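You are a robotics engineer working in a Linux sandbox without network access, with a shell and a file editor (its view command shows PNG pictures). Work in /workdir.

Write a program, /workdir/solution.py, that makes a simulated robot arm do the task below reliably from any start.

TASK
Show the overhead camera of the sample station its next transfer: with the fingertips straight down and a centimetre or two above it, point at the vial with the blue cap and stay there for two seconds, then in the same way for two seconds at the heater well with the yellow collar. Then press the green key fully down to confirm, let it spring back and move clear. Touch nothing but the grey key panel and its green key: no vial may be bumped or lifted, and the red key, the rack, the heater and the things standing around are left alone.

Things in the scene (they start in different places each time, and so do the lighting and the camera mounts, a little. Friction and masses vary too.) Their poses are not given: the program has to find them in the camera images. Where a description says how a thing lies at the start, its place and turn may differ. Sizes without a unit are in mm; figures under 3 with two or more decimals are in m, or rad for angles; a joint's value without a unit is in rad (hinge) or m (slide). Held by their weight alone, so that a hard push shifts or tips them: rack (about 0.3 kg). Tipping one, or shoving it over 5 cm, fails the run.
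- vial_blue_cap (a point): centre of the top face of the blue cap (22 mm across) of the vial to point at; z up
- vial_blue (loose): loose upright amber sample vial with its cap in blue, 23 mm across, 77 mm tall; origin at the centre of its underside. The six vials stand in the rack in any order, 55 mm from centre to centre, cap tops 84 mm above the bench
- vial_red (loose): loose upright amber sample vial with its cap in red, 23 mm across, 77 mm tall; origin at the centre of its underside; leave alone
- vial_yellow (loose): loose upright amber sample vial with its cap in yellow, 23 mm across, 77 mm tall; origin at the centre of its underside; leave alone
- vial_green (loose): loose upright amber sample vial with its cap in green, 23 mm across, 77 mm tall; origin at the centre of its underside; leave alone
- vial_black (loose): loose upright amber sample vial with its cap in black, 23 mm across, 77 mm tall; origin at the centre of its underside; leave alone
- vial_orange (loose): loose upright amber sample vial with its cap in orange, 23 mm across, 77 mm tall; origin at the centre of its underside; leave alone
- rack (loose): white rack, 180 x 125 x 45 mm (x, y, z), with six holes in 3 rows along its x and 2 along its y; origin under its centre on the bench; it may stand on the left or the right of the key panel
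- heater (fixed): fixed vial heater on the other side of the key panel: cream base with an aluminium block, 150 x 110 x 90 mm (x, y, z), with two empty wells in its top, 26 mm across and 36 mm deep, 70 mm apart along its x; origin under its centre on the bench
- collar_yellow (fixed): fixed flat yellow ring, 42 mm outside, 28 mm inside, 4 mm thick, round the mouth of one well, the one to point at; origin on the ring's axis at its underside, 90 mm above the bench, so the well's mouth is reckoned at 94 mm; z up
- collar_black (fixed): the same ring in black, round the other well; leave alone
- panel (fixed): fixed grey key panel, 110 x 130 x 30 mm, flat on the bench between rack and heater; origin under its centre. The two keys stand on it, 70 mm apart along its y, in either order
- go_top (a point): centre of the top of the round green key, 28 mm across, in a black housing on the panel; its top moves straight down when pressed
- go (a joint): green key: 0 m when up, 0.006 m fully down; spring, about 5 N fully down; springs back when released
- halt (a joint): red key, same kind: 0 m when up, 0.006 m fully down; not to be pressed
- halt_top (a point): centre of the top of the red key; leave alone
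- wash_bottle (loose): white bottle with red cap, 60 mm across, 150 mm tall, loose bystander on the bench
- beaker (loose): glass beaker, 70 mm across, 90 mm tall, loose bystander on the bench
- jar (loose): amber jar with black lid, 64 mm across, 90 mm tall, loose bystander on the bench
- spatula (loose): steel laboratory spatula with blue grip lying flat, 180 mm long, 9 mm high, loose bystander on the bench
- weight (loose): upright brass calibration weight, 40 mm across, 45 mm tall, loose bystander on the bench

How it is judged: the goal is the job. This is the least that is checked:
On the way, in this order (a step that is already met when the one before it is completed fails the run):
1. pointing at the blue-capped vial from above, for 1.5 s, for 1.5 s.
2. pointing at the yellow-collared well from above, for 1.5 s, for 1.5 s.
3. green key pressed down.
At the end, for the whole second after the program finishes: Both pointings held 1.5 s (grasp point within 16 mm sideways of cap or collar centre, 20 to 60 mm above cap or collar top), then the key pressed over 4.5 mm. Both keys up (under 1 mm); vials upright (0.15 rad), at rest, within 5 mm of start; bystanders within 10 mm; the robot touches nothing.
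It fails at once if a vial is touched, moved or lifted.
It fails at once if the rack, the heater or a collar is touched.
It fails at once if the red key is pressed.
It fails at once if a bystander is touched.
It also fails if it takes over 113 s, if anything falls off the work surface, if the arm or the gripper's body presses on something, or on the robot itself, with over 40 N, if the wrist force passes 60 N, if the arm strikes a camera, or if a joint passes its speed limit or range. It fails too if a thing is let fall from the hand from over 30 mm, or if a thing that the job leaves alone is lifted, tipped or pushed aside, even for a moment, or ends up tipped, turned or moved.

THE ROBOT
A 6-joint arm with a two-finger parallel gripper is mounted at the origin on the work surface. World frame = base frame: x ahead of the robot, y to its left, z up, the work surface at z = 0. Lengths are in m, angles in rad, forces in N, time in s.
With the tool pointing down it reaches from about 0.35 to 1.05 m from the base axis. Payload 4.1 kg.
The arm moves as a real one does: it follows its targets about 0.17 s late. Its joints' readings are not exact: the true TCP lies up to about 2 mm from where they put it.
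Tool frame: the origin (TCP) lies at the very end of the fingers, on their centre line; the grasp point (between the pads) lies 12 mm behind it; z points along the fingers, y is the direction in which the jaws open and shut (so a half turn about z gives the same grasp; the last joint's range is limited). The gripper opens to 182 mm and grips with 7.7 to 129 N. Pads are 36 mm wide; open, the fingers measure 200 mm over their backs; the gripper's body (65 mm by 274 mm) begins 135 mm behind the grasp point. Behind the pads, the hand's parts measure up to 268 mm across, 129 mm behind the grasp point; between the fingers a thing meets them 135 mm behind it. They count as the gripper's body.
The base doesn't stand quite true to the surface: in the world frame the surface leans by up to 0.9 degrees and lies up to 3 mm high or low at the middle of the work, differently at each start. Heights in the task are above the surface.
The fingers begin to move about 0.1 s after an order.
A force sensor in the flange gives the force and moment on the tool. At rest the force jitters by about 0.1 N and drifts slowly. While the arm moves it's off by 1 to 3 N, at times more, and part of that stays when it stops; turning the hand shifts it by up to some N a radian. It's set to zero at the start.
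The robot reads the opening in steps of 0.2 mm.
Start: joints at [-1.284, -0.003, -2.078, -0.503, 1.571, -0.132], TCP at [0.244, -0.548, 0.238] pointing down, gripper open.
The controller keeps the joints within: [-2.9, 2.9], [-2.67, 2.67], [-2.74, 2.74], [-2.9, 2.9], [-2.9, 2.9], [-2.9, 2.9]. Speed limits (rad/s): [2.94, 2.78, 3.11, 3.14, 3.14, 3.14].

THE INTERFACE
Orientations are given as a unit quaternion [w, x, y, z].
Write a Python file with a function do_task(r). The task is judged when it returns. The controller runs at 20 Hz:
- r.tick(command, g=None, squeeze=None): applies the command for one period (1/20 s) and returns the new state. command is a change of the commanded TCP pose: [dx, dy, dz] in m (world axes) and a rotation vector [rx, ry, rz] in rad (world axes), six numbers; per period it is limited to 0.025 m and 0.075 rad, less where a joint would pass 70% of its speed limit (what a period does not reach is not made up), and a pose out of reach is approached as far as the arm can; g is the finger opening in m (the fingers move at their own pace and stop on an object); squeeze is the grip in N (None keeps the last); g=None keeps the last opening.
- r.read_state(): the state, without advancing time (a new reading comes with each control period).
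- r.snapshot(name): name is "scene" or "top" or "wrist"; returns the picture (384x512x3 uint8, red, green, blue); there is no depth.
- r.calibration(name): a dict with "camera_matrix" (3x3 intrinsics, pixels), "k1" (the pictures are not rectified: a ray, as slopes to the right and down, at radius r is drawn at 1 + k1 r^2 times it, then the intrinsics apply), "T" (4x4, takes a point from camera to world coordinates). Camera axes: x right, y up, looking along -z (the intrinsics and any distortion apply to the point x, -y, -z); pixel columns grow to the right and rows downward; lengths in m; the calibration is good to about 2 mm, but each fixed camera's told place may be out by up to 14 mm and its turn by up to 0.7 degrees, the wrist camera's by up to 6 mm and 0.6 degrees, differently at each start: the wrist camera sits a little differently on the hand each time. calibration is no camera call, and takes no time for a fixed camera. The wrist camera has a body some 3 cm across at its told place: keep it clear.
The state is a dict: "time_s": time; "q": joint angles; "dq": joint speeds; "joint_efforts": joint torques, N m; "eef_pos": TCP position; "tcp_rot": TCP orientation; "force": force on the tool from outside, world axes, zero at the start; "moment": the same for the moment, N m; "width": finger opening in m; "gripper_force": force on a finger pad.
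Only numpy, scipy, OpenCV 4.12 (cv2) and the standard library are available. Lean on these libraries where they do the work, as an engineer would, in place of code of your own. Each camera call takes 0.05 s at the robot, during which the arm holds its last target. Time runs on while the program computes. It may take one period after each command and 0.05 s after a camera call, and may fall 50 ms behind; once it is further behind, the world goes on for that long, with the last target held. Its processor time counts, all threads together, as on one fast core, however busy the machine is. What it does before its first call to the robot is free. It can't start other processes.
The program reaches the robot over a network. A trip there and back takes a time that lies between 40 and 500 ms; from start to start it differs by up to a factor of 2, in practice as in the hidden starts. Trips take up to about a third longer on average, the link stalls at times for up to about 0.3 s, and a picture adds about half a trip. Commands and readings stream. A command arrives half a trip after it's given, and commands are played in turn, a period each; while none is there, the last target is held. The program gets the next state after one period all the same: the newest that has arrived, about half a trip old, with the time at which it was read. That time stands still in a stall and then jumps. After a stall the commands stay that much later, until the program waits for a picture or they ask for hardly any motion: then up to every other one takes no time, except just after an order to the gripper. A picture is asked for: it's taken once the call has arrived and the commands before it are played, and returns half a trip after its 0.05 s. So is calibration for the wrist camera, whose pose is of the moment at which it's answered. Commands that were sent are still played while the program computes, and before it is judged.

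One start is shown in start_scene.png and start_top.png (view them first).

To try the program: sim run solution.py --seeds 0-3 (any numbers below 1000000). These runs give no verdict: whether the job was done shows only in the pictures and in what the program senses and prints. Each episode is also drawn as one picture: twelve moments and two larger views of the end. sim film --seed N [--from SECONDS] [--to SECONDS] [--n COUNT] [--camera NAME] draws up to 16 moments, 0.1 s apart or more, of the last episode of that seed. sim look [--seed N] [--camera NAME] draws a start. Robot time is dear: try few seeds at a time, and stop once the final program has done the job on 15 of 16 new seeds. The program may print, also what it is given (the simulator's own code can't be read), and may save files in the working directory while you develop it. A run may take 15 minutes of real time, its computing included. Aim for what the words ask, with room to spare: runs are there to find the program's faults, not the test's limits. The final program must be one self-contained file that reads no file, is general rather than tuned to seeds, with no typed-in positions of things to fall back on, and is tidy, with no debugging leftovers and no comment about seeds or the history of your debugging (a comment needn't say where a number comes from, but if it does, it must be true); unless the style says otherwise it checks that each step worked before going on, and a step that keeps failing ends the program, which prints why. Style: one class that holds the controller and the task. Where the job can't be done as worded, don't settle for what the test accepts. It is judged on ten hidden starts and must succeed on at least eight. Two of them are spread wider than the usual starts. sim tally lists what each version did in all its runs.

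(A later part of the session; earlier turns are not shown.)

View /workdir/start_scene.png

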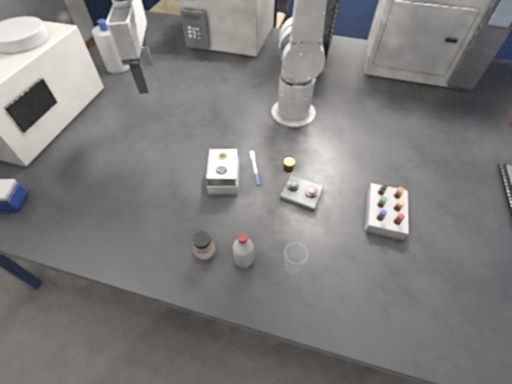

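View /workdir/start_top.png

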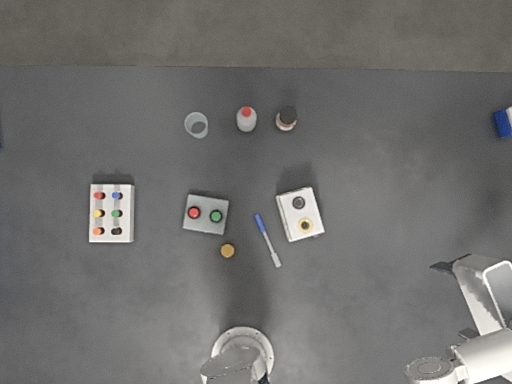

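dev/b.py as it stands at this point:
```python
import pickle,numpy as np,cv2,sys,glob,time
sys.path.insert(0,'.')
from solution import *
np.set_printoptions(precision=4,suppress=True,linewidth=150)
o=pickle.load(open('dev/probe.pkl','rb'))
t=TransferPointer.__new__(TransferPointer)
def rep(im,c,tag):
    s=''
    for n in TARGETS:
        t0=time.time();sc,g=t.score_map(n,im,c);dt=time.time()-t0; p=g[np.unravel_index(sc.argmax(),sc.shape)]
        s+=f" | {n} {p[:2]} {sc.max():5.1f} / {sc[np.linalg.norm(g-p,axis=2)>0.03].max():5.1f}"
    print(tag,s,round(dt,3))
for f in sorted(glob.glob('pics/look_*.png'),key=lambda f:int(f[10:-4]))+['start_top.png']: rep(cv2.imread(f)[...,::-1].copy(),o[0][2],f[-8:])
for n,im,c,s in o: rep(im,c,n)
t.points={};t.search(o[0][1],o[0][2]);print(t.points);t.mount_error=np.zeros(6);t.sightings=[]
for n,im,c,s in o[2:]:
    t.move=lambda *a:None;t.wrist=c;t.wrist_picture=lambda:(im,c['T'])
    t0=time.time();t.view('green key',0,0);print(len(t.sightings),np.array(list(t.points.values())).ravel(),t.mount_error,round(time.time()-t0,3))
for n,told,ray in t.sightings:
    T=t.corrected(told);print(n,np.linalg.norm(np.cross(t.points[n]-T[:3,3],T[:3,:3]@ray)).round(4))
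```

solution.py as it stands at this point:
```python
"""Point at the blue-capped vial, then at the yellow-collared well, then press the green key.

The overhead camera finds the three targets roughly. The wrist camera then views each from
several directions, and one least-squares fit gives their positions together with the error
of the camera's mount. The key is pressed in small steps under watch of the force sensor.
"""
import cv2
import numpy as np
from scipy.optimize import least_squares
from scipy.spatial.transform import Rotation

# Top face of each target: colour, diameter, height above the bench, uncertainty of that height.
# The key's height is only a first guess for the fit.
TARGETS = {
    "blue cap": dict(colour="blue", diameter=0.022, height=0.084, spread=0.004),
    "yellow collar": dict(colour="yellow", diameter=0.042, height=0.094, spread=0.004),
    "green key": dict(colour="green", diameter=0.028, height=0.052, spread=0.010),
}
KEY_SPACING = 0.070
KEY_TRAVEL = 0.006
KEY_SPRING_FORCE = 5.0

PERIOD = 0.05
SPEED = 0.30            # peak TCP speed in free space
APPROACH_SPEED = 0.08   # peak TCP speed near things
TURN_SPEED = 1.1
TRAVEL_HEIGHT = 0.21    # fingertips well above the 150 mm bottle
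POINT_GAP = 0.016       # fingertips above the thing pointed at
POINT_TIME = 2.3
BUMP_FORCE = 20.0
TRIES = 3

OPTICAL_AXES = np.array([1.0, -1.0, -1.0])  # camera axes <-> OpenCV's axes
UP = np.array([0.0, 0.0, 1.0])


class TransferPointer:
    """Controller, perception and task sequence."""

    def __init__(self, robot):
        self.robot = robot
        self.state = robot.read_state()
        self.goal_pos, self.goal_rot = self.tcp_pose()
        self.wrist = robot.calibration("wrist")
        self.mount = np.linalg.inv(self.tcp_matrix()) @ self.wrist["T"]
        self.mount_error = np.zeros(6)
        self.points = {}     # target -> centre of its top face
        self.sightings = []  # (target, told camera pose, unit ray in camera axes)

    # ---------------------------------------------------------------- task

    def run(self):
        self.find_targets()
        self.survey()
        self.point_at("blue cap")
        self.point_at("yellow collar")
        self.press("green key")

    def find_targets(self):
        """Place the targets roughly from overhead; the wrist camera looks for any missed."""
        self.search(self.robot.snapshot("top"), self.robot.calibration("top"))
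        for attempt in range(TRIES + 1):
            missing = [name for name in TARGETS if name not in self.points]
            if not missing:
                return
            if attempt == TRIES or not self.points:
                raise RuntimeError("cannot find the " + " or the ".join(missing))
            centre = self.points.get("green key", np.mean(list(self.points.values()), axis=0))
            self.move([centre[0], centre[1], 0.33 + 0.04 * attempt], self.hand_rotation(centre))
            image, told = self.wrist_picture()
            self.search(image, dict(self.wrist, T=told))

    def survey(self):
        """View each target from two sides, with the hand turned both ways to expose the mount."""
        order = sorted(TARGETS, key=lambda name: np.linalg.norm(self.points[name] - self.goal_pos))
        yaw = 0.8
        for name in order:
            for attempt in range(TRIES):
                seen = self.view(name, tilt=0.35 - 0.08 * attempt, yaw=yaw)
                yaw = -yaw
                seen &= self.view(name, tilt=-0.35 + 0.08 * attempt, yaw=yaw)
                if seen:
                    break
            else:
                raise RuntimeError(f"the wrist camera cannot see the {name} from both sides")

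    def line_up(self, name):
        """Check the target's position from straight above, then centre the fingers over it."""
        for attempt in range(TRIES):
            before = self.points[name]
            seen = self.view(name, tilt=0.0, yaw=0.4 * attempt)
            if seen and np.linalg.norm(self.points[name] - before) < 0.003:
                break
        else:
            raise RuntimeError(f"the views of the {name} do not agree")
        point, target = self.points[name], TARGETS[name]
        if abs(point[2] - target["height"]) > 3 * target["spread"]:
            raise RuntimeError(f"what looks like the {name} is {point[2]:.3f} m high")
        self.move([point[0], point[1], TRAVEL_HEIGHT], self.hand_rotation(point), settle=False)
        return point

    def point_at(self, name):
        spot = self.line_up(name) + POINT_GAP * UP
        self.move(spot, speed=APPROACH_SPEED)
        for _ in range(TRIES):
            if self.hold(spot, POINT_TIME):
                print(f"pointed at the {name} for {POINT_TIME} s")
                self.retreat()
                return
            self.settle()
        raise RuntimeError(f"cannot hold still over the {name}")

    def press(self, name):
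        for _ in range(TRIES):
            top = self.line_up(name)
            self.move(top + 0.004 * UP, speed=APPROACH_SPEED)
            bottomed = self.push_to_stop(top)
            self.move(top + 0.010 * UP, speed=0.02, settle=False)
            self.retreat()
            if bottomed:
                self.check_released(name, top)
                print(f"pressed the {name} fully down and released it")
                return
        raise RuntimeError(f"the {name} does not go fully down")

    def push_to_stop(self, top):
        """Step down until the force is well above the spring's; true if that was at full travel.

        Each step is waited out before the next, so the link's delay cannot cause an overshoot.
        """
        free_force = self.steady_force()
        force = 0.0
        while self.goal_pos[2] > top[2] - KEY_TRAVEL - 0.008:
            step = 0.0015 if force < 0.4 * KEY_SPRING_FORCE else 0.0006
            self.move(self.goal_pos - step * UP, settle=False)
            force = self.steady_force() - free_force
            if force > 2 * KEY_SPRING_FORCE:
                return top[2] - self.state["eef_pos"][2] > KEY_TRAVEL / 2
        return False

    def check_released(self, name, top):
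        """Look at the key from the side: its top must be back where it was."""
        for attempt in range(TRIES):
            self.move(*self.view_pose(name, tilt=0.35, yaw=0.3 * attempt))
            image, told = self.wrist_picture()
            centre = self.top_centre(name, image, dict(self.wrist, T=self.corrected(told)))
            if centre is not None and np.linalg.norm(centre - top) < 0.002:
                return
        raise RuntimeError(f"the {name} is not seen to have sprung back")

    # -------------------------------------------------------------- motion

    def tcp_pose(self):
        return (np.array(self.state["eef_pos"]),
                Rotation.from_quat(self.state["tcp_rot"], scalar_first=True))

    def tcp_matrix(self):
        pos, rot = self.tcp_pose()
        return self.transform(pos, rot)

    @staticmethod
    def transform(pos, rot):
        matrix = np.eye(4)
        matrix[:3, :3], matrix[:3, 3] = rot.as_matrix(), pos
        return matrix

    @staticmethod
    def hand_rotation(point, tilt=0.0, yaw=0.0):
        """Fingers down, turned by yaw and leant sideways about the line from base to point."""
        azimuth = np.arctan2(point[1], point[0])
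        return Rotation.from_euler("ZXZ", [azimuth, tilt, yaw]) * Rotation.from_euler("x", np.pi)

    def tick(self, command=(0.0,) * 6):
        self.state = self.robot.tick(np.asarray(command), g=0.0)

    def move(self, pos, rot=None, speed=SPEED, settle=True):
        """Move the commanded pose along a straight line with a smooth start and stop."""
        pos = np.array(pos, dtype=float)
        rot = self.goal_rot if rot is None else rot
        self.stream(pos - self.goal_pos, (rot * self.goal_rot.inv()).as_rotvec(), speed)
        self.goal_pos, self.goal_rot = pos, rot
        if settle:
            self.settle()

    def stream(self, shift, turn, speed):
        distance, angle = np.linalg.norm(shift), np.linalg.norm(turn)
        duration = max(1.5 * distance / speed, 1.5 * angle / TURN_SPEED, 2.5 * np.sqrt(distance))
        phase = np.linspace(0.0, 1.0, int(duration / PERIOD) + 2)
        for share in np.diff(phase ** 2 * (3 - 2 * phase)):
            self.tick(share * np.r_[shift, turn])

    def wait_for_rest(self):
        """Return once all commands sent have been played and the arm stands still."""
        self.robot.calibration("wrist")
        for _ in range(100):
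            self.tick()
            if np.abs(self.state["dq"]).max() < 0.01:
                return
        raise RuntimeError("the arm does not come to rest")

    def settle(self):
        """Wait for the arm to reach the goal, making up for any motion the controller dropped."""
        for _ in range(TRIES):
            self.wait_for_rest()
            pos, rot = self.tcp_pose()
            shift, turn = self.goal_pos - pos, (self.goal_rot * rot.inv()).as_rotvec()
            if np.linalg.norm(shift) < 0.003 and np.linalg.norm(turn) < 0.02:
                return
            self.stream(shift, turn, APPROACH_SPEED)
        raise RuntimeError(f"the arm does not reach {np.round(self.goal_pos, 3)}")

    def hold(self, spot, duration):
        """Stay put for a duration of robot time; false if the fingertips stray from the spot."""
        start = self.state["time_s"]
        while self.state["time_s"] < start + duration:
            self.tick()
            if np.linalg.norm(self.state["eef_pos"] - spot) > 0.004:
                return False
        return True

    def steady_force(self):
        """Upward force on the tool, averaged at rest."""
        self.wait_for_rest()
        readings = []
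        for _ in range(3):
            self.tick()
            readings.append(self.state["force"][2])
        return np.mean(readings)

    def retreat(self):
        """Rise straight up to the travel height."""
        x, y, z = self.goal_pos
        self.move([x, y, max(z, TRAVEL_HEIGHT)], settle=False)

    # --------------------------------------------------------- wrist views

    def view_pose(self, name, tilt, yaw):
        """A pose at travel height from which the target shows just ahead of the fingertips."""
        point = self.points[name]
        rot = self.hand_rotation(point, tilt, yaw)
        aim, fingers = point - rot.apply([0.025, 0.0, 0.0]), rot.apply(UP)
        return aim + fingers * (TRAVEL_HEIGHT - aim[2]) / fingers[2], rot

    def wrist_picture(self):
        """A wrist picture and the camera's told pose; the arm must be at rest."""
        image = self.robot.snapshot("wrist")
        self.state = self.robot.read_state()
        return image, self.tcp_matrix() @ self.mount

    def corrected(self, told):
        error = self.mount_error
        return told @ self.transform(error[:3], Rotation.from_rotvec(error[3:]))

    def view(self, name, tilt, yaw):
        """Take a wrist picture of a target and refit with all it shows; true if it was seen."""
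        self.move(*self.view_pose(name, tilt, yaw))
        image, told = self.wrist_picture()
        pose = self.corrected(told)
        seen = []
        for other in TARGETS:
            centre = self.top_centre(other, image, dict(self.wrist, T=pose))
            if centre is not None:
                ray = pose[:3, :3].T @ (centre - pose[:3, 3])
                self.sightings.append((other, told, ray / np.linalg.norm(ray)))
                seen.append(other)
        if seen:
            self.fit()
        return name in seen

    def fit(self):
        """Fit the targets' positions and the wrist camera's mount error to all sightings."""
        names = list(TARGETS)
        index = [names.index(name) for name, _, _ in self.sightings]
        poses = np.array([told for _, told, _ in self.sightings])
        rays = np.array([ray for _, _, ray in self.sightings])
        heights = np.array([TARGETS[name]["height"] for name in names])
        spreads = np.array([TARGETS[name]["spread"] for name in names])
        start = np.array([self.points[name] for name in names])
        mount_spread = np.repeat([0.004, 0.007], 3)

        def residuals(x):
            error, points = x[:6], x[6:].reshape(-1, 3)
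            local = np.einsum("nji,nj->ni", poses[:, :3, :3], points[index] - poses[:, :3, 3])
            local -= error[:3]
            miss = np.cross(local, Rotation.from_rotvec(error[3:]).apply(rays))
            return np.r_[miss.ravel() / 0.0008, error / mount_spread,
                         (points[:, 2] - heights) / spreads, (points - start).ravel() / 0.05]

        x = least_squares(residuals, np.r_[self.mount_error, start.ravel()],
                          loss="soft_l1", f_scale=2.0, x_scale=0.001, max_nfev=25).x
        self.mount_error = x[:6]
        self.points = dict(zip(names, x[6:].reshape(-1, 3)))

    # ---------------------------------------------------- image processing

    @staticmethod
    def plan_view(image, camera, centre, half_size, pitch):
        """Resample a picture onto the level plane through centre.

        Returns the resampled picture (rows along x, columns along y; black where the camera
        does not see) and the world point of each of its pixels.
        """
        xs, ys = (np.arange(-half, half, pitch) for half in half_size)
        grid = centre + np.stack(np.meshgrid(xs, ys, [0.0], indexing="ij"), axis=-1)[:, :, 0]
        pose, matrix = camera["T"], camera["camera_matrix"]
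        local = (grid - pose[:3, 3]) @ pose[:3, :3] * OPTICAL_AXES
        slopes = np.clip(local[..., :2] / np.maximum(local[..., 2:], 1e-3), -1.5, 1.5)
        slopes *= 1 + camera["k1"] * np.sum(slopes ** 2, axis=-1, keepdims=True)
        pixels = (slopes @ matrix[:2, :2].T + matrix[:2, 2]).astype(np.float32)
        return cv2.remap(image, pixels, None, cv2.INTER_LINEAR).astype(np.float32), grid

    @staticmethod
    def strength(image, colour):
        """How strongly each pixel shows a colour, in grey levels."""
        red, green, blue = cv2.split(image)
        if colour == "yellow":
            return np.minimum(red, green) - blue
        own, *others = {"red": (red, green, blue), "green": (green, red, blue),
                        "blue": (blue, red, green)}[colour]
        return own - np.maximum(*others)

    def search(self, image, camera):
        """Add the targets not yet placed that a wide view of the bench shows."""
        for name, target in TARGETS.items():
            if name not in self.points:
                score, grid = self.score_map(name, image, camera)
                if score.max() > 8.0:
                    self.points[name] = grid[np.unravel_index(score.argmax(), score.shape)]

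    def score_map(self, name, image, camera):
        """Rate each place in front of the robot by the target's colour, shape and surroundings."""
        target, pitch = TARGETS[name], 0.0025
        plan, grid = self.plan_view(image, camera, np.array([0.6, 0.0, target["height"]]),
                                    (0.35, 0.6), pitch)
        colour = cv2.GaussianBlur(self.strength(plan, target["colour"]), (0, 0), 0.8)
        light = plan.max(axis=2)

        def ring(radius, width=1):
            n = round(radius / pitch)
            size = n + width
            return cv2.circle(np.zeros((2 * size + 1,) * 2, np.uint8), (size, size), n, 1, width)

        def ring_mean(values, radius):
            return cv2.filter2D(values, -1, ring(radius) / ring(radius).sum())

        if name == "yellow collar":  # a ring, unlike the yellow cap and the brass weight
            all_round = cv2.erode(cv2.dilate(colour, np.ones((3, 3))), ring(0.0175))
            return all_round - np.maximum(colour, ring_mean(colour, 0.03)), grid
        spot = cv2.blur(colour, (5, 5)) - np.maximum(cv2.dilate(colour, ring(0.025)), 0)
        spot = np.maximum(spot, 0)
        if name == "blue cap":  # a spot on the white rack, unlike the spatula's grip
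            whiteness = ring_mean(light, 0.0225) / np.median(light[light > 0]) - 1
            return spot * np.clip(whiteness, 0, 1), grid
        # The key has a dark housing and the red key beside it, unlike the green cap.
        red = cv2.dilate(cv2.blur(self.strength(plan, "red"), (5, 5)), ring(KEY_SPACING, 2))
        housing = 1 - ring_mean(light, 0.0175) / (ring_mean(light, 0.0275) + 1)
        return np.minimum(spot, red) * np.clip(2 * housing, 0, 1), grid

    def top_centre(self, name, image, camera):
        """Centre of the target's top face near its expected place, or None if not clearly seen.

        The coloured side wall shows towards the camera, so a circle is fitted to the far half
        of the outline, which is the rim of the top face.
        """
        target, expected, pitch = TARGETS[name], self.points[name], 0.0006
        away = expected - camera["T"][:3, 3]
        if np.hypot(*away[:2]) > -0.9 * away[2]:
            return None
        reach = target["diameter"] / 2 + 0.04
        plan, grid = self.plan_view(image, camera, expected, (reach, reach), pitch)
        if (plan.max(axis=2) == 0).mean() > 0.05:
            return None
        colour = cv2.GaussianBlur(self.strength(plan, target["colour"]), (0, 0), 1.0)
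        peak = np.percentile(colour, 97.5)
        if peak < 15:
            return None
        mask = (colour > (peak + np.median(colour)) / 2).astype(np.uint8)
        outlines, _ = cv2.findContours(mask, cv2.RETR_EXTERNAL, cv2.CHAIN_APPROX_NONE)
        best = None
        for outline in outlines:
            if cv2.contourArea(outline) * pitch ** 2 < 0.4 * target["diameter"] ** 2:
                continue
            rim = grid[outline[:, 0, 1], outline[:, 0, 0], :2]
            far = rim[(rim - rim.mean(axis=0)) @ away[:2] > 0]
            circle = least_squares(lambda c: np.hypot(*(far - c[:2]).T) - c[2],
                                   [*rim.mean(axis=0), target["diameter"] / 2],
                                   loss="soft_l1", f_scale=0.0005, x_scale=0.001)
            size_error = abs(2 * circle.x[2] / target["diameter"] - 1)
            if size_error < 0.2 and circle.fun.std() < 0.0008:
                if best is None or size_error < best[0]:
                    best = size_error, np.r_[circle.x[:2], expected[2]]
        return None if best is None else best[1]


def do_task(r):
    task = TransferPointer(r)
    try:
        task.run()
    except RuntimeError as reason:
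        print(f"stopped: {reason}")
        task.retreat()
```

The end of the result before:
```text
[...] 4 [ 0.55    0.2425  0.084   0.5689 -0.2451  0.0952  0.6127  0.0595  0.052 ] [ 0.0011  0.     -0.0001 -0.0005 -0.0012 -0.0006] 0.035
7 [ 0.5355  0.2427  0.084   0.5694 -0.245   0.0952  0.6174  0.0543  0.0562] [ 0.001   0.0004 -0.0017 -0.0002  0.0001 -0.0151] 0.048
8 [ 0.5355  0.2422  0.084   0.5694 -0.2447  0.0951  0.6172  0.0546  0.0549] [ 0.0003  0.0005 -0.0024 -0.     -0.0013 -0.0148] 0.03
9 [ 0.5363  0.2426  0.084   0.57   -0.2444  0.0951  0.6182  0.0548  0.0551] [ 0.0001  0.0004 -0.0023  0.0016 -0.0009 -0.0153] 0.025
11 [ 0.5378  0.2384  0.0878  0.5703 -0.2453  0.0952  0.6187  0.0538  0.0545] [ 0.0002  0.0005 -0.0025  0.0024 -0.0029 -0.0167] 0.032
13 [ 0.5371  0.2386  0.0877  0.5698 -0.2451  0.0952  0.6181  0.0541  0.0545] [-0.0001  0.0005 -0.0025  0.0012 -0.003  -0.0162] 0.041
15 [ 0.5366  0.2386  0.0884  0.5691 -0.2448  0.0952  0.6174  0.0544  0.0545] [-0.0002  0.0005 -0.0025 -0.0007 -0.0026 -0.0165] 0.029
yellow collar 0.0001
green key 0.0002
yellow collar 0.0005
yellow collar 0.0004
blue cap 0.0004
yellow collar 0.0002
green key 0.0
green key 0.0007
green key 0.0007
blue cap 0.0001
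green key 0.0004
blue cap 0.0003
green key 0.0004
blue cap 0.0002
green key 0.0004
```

```bash
cd /workdir; sed -i '/^BUMP_FORCE/d; s/np.clip(2 \* housing, 0, 1), grid/np.clip(2 * housing, 0, 1) ** 2, grid/' solution.py; python dev/b.py | head -33 | cut -d'|' -f4 | tr '\n' ';'
cat > dev/tail.py <<'E'

import pickle
class Dbg(TransferPointer):
    log=[];pics=[]
    def tick(self,*a):
        super().tick(*a); s=self.state
        self.log.append(np.r_[s['time_s'],s['eef_pos'],s['force'],np.abs(s['dq']).max(),self.goal_pos,s['q']])
    def wrist_picture(self):
        im,T=super().wrist_picture(); self.pics.append((im,T)); return im,T
    def view(self,name,tilt,yaw):
        ok=super().view(name,tilt,yaw)
        print(f"{self.state['time_s']:.1f}",name,ok,len(self.sightings),(np.array(list(self.points.values())).ravel()*1000).round(1),(self.mount_error*1000).round(1)); return ok
    def steady_force(self):
        f=super().steady_force()
        print(f"  {self.state['time_s']:.1f} cmd {1000*(self.goal_pos[2]-self.points['green key'][2]):.1f} act {(1000*(self.state['eef_pos']-self.points['green key'])).round(1)} f {f:.1f}"); return f
    def hold(self,spot,d):
        t=self.state['time_s'];ok=super().hold(spot,d); print('hold',round(t,1),ok,(1000*(self.state['eef_pos']-spot)).round(1))
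        self.pics.append((self.robot.snapshot('wrist'),self.tcp_matrix()@self.mount));return ok
    def check_released(self,name,top):
        super().check_released(name,top); im,T=self.pics[-1]
        print('release',(1000*(self.top_centre(name,im,dict(self.wrist,T=self.corrected(T)))-top)).round(1))
def do_task(r):
    np.set_printoptions(suppress=True,linewidth=200)
    t=Dbg(r)
    try: t.run()
    except RuntimeError as e: print('stopped',e); t.retreat()
    print('res',[round(1000*float(np.linalg.norm(np.cross(t.points[n]-t.corrected(T)[:3,3],t.corrected(T)[:3,:3]@ray))),1) for n,T,ray in t.sightings])
    tag=int(t.wrist['camera_matrix'][0,0]*100); print('tag',tag)
    pickle.dump((t.log,t.pics,t.wrist,t.points,t.sightings,t.mount_error),open(f'dev/run_{tag}.pkl','wb'))
E
cat solution.py dev/tail.py > dbg.py; sim run dbg.py --seeds 0-1
```

```text
 green key [ 0.5775 -0.0575]  29.8 /   4.0 0.056; green key [ 0.5625 -0.07  ]  38.5 /   1.4 0.05; green key [ 0.48   -0.0025]  34.3 /   5.9 0.042; green key [0.5425 0.09  ]  40.5 /   5.3 0.047; green key [0.5625 0.055 ]  33.9 /   5.1 0.051; green key [0.4475 0.005 ]  23.5 /   7.3 0.05; green key [ 0.25   -0.5975]  -0.0 /  -0.0 0.071; green key [0.485  0.0625]  35.2 /   8.7 0.063; green key [0.4875 0.0125]  22.3 /   6.7 0.056; green key [0.6075 0.0575]  26.7 /   5.1 0.059; green key [ 0.6025 -0.02  ]  25.0 /   3.1 0.052; green key [ 0.4325 -0.0175]  36.5 /   3.8 0.053; green key [ 0.4675 -0.0675]  44.2 /   3.6 0.053; green key [ 0.48   -0.1025]  26.1 /   1.3 0.049; green key [ 0.55 -0.05]  32.2 /   6.6 0.049; green key [ 0.5275 -0.0825]  19.0 /   4.1 0.056; green key [ 0.48   -0.1775]  29.5 /   2.2 0.045; green key [ 0.445 -0.025]  30.3 /   4.9 0.048; green key [0.545  0.0375]  28.4 /   3.3 0.045; green key [0.4975 0.04  ]  23.4 /   3.0 0.049; green key [0.525 0.115]  27.7 /   2.2 0.046; green key [ 0.6075 -0.0675]  22.8 /   1.5 0.045; green key [ 0.585  -0.0925]  34.8 /   5.2 0.049; green key [0.51   0.0025]  39.2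 /   5.3 0.049; green key [0.49   0.0675]  24.0 /   3.5 0.049; green key [ 0.5925 -0.0225]  31.5 /   2.0 0.049; green key [ 0.54  -0.085]  20.4 /   1.7 0.05; green key [ 0.6    -0.0475]  33.0 /   4.4 0.05; green key [ 0.6275 -0.15  ]  24.1 /   2.8 0.049; green key [0.545  0.1325]  22.8 /   4.4 0.049; green key [0.5775 0.06  ]  23.0 /   3.5 0.048; green key [0.4775 0.075 ]  35.6 /   8.5 0.05; green key [0.63   0.0575]  39.7 /   5.4 0.046;seed 0: ran (62.31 s, 0.1 s of it while the program computed)
  peaks (forces smoothed over 0.04 s; joint_speed as a share of its limit): {'wrist_N': 14.1, 'joint_speed': 0.45}
  printed:
    4.3 yellow collar True 1 [ 550.   242.5   84.   569.  -245.    94.   630.    57.5   52. ] [ 0.   0.1  0.   0.1 -0.  -0. ]
    8.1 yellow collar True 2 [ 550.   242.5   84.   572.4 -243.7   93.2  630.    57.5   52. ] [ 0.4  2.5  0.1  2.8 -0.4 -0.2]
    10.8 green key True 3 [ 550.   242.5   84.   572.4 -243.7   93.2  620.5   56.7   52. ] [ 0.4  2.5  0.1  2.8 -0.4 -0.2]
    14.5 green key True 5 [ 535.5  239.5   84.   572.7 -243.7   93.8  621.4   55.3   55. ] [ 0.4  2.6 -0.   3.   0.  -0.1]
    17.1 blue cap True 6 [ 539.   240.1   86.2  573.1 -243.8   95.   621.6   55.5   54.4] [ 0.5  3.9 -1.1  0.7  1.3 -8.8]
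    20.9 blue cap True 8 [ 540.2  239.3   88.1  572.6 -243.8   93.9  621.5   55.3   55. ] [ -0.2   3.   -1.7   1.6  -1.1 -14.7]
    23.8 blue cap True 10 [ 540.3  239.2   88.2  572.7 -243.9   94.   621.6   55.2   54.9] [ -0.1   3.   -2.    2.   -0.8 -14.5]
    hold 26.9 True [ 0.1 -0.4  0.7]
    pointed at the blue cap for 2.3 s
    34.3 yellow collar True 12 [ 540.3  239.3   88.   572.6 -243.9   94.1  621.4   55.3   55. ] [ -0.1   2.8  -2.    2.6  -0.3 -16.5]
    hold 37.3 True [ 0.2 -0.4  0.7]
    pointed at the yellow collar for 2.3 s
    43.6 green key True 14 [ 540.4  239.4   88.4  572.7 -243.9   94.3  621.4   55.2   54.8] [ -0.2   2.8  -2.1   2.6  -0.6 -16.5]
      48.0 cmd 4.0 act [ 0.2 -0.4  4.7] f 0.2
      48.8 cmd 2.5 act [ 0.1 -0.4  3.1] f 0.2
      49.5 cmd 1.0 act [ 0.4 -0.4  1.9] f 0.1
      50.4 cmd -0.5 act [-0.1 -0.4  0.1] f 2.3
      51.1 cmd -1.1 act [ 0.2 -0.4 -0.3] f 2.4
      51.8 cmd -1.7 act [ 0.3 -0.4 -1. ] f 2.6
      52.5 cmd -2.3 act [ 0.3 -0.4 -1.3] f 2.9
      53.1 cmd -2.9 act [-0.1 -0.4 -2.3] f 3.6
      53.8 cmd -3.5 act [-0.1 -0.4 -2.8] f 3.6
      54.4 cmd -4.1 act [ 0.1 -0.4 -3.3] f 4.2
      55.0 cmd -4.7 act [ 0.4 -0.4 -3.7] f 4.4
      55.8 cmd -5.3 act [ 0.4 -0.4 -4.4] f 4.8
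      56.5 cmd -5.9 act [ 0.4 -0.4 -4.7] f 12.5
    release [-0.3 -0.5  0. ]
    pressed the green key fully down and released it
    res [0.1, 0.1, 0.3, 0.1, 0.3, 0.2, 0.3, 0.5, 0.1, 0.2, 0.2, 0.3, 0.1, 0.1]
    tag 29222
seed 1: ran (71.77 s, 0.1 s of it while the program computed)
  peaks (forces smoothed over 0.04 s; joint_speed as a share of its limit): {'wrist_N': 23.96, 'joint_speed': 0.43}
  printed:
    4.8 blue cap True 1 [ 627.2 -336.7   84.   567.5  220.    94.   565.   -32.5   52. ] [-0.1  0.  -0.   0.   0.2  0. ]
    9.0 blue cap True 2 [ 631.8 -340.3   83.4  567.5  220.    94.   565.   -32.5   52. ] [ 3.3  2.1  0.   2.4 -3.8 -0.2]
    12.0 green key True 3 [ 631.8 -340.3   83.4  567.5  220.    94.   575.7  -52.7   51.7] [ 3.3  2.1  0.   2.3 -3.8 -0.2]
    16.2 green key True 4 [ 631.9 -340.2   83.5  567.5  220.    94.   576.1  -52.7   51.6] [ 3.3  2.1  0.3  2.4 -3.5  0.2]
    19.2 yellow collar True 5 [ 631.9 -340.2   83.6  577.4  202.8   94.   576.1  -52.7   51.6] [ 3.3  2.1  0.3  2.4 -3.5  0.1]
    23.5 yellow collar True 7 [ 631.6 -340.4   83.3  577.2  203.1   92.4  576.2  -52.9   51.8] [  3.1   3.1  -0.1  -0.7  -3.5 -11. ]
    28.2 blue cap True 8 [ 631.6 -340.5   83.   577.1  203.1   92.3  576.1  -52.9   51.9] [  3.1   3.    0.   -0.7  -3.5 -10.9]
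    hold 31.4 True [ 0.2 -0.4  0.7]
    pointed at the blue cap for 2.3 s
    39.8 yellow collar True 10 [ 631.7 -340.5   83.4  577.3  203.2   92.7  576.3  -52.9   51.4] [  3.5   2.3  -1.1   1.7  -2.1 -13.6]
    hold 42.8 True [ 0.1 -0.4  0.7]
    pointed at the yellow collar for 2.3 s
    49.7 green key True 13 [ 632.  -340.7   84.5  577.3  203.2   92.5  576.2  -53.    50.9] [  4.4   2.4  -0.9   1.7   0.5 -15.2]
      54.6 cmd 4.0 act [ 0.2 -0.4  4.7] f 0.5
      55.5 cmd 2.5 act [ 0.4 -0.5  3.4] f 0.3
      56.7 cmd 1.0 act [-0.2 -0.4  1.5] f 1.5
      57.8 cmd -0.5 act [ 0.2 -0.5  0.2] f 2.8
      58.5 cmd -1.1 act [ 0.5 -0.5  0.2] f 2.6
      59.5 cmd -1.7 act [ 0.3 -0.5 -0.9] f 3.1
      60.2 cmd -2.3 act [ 0.3 -0.5 -1. ] f 3.3
      61.1 cmd -2.9 act [ 0.1 -0.4 -2.2] f 3.7
      62.1 cmd -3.5 act [ 0.  -0.4 -2.8] f 4.3
      62.8 cmd -4.1 act [-0.2 -0.4 -3.3] f 4.2
      63.7 cmd -4.7 act [-0.1 -0.4 -4. ] f 4.4
      64.5 cmd -5.3 act [ 0.2 -0.5 -4.4] f 5.4
      65.3 cmd -5.9 act [ 0.3 -0.5 -4.6] f 12.3
    release [-0.5 -0.   0. ]
    pressed the green key fully down and released it
    res [0.5, 0.2, 0.5, 0.2, 0.2, 0.4, 0.2, 0.2, 0.2, 0.1, 0.3, 0.3, 0.3]
    tag 29222
seed 0 drawn, picture: /workdir/pics/film_4_0.png
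seed 1 drawn, picture: /workdir/pics/film_4_1.png
2 run
```

View /workdir/pics/film_4_1.png

```bash
cd /workdir; cat > dev/c.py <<'E'
import pickle,numpy as np,cv2,sys
np.set_printoptions(suppress=True,linewidth=200,precision=2)
log,pics,w,pts,si,me=pickle.load(open(sys.argv[1],'rb'));L=np.array(log)
ims=[p[0] for p in pics];ims+= [ims[0]*0]*(-len(ims)%4)
cv2.imwrite('dev/m.png',np.vstack([np.hstack([i[:270] for i in ims[k:k+4]]) for k in range(0,len(ims),4)])[...,::-1])
k=pts['green key']
for l in L[(L[:,0]>63.5)&(L[:,0]<67.5)]: print(round(l[0],2),(l[1:4]-k)*1000,l[4:7],round(l[7],3))
for n in ('blue cap','yellow collar'):
    d=L[:,1:4]-pts[n]; m=np.hypot(d[:,0],d[:,1])<0.03; print(n,d[m,2].min())
E
python dev/c.py dev/run_29222.pkl
```

View /workdir/dev/m.png

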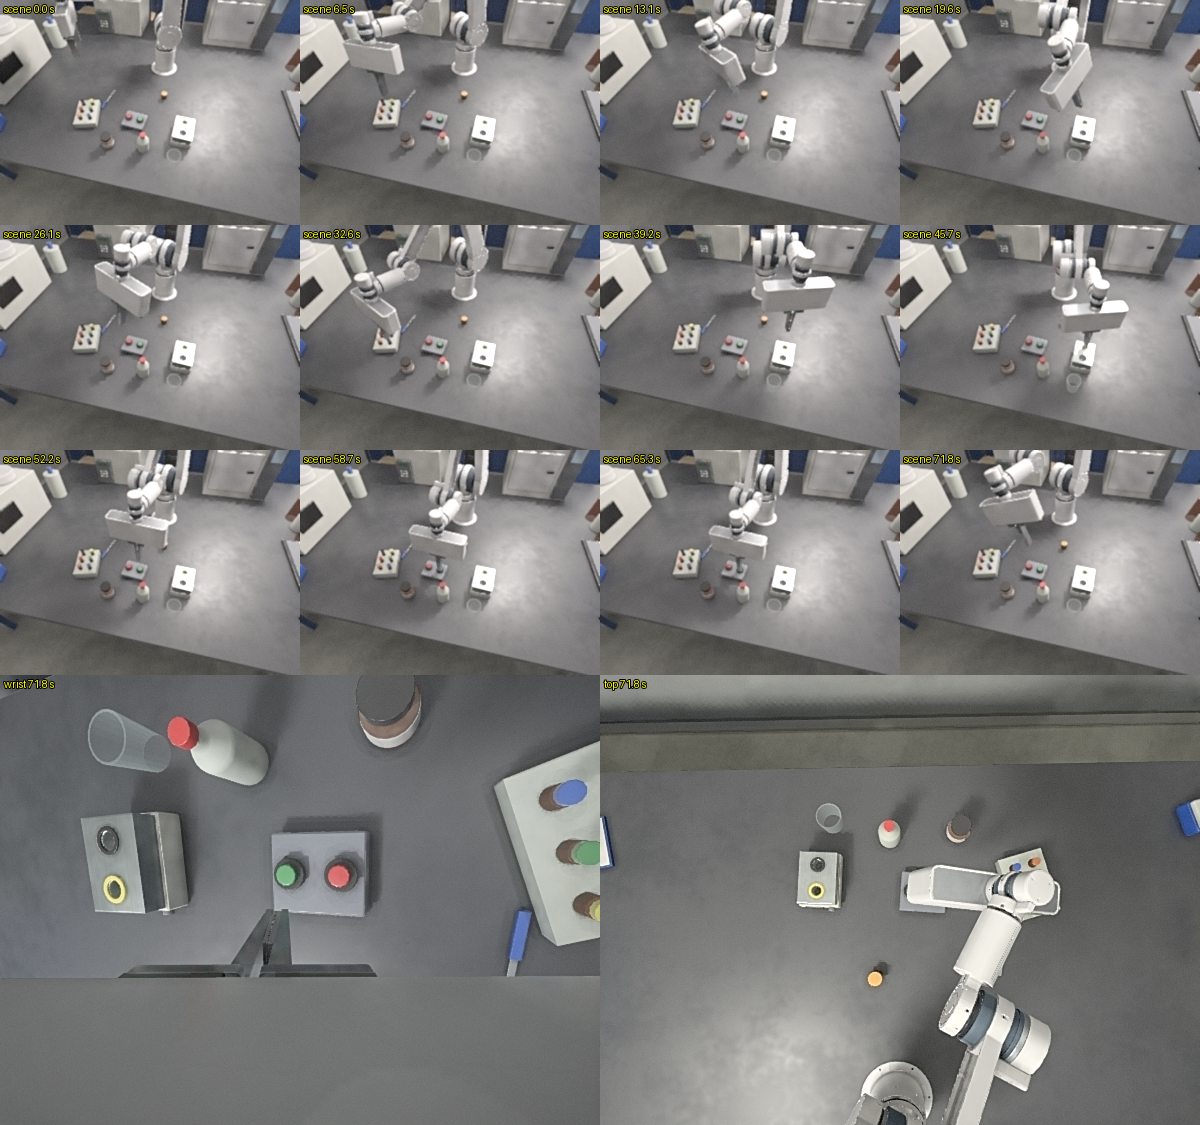

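```text
63.51 [-0.15 -0.37 -3.63] [0.37 5.16 4.08] 0.001
63.56 [-0.2  -0.36 -3.73] [1.14 5.09 4.1 ] 0.007
63.61 [-0.12 -0.38 -3.83] [-1.21  5.62  4.74] 0.01
63.66 [-0.13 -0.39 -4.02] [-0.72  5.35  4.51] 0.008
63.7 [-0.14 -0.37 -4.14] [-0.56  5.35  4.98] 0.006
63.75 [-0.14 -0.37 -4.21] [-0.82  5.11  4.88] 0.003
64.35 [ 0.07 -0.42 -4.08] [-2.67  5.64  5.07] 0.01
64.4 [ 0.21 -0.45 -3.98] [-2.48  5.44  5.08] 0.008
64.45 [ 0.24 -0.47 -4.07] [-1.98  5.59  5.23] 0.009
64.5 [ 0.22 -0.46 -4.26] [-1.42  5.43  5.34] 0.009
64.54 [ 0.23 -0.45 -4.39] [-1.32  5.34  5.52] 0.006
64.59 [ 0.22 -0.45 -4.48] [-1.63  5.41  6.3 ] 0.003
64.64 [ 0.25 -0.46 -4.5 ] [-2.17  5.61  7.45] 0.002
65.24 [ 0.25 -0.46 -4.48] [-2.47  5.63  7.44] 0.002
65.29 [ 0.31 -0.46 -4.57] [-6.2   6.64 11.02] 0.014
65.31 [ 0.3  -0.48 -4.62] [-7.57  7.   12.92] 0.008
65.31 [ 0.3  -0.48 -4.62] [-7.57  7.   12.92] 0.008
65.32 [ 0.32 -0.48 -4.65] [-8.33  7.08 14.97] 0.008
65.38 [ 0.37 -0.5  -4.71] [-10.98   7.35  18.59] 0.004
65.42 [ 0.36 -0.49 -4.73] [-11.97   7.68  19.53] 0.001
65.47 [ 0.36 -0.51 -4.73] [-12.21   7.75  19.37] 0.001
65.65 [ 0.37 -0.5  -4.73] [-12.32   7.68  19.36] 0.0
65.7 [ 0.37 -0.49 -4.74] [-12.46   7.92  19.38] 0.001
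65.71 [ 0.38 -0.51 -4.73] [-12.35   7.77  19.52] 0.001
65.74 [ 0.37 -0.51 -4.73] [-12.3    7.84  19.38] 0.001
65.79 [ 0.38 -0.51 -4.73] [-12.44   7.69  19.37] 0.0
65.84 [ 0.39 -0.49 -4.71] [-12.57   7.69  19.33] 0.001
65.89 [ 0.36 -0.49 -4.74] [-12.56   7.69  19.32] 0.001
65.92 [ 0.37 -0.49 -4.75] [-12.49   7.85  19.36] 0.001
65.97 [ 0.38 -0.52 -4.73] [-12.43   7.78  19.48] 0.001
66.02 [ 0.38 -0.5  -4.73] [-12.31   7.76  19.25] 0.0
66.07 [ 0.36 -0.5  -4.75] [-12.36   7.74  19.44] 0.001
66.13 [ 0.39 -0.49 -4.71] [-12.37   7.62  19.25] 0.001
66.18 [ 0.38 -0.49 -4.73] [-12.33   7.68  19.27] 0.001
66.23 [ 0.36 -0.49 -4.74] [-12.46   7.7   19.25] 0.001
66.28 [ 0.38 -0.5  -4.73] [-12.54   7.97  19.39] 0.001
66.39 [ 0.44 -0.51 -4.53] [-8.56  7.12  9.26] 0.013
66.44 [ 0.58 -0.54 -4.03] [-0.74  5.64  4.54] 0.04
66.49 [ 0.49 -0.52 -3.44] [2.84 4.55 4.27] 0.04
66.52 [ 0.45 -0.51 -3.03] [4.7  4.46 4.31] 0.057
66.55 [ 0.21 -0.44 -2.51] [6.48 4.34 4.31] 0.08
66.6 [-0.4  -0.31 -1.68] [5.23 4.55 3.29] 0.1
66.65 [-0.95 -0.19 -0.59] [4.69 4.86 2.25] 0.095
66.7 [-1.35 -0.08  0.62] [3.88 4.74 1.42] 0.086
66.76 [-1.82  0.02  1.94] [2.09 5.8  0.16] 0.088
66.81 [-2.22  0.11  2.93] [ 1.78  5.29 -0.61] 0.07
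66.86 [-2.49  0.18  3.89] [ 1.87  5.02 -0.33] 0.06
66.91 [-2.71  0.21  4.75] [ 1.89  4.38 -0.28] 0.055
67.0 [-2.36  0.14  6.56] [1.77 4.97 0.09] 0.043
67.05 [-1.6  -0.02  7.76] [1.58 4.85 0.32] 0.037
67.1 [-0.91 -0.17  8.81] [2.08 5.14 0.66] 0.032
67.12 [-0.71 -0.21  9.21] [1.99 5.31 0.48] 0.035
67.14 [-0.58 -0.27  9.48] [2.2  5.35 0.53] 0.037
67.19 [-0.54 -0.28 10.13] [ 2.71  5.33 -0.26] 0.072
67.24 [-0.84 -0.21 11.09] [ 2.21  4.47 -0.47] 0.133
67.29 [-1.23 -0.1  13.04] [ 1.83  5.19 -0.71] 0.205
67.34 [-1.51 -0.06 16.46] [ 2.57  4.84 -2.29] 0.284
67.39 [-1.52 -0.06 21.63] [ 2.03  4.69 -1.2 ] 0.36
67.44 [-1.33 -0.09 28.29] [ 2.56  4.21 -1.26] 0.43
67.49 [-1.11 -0.15 36.18] [ 3.41  5.53 -0.15] 0.496
blue cap 0.015259854120682037
yellow collar 0.016943250052997308
```

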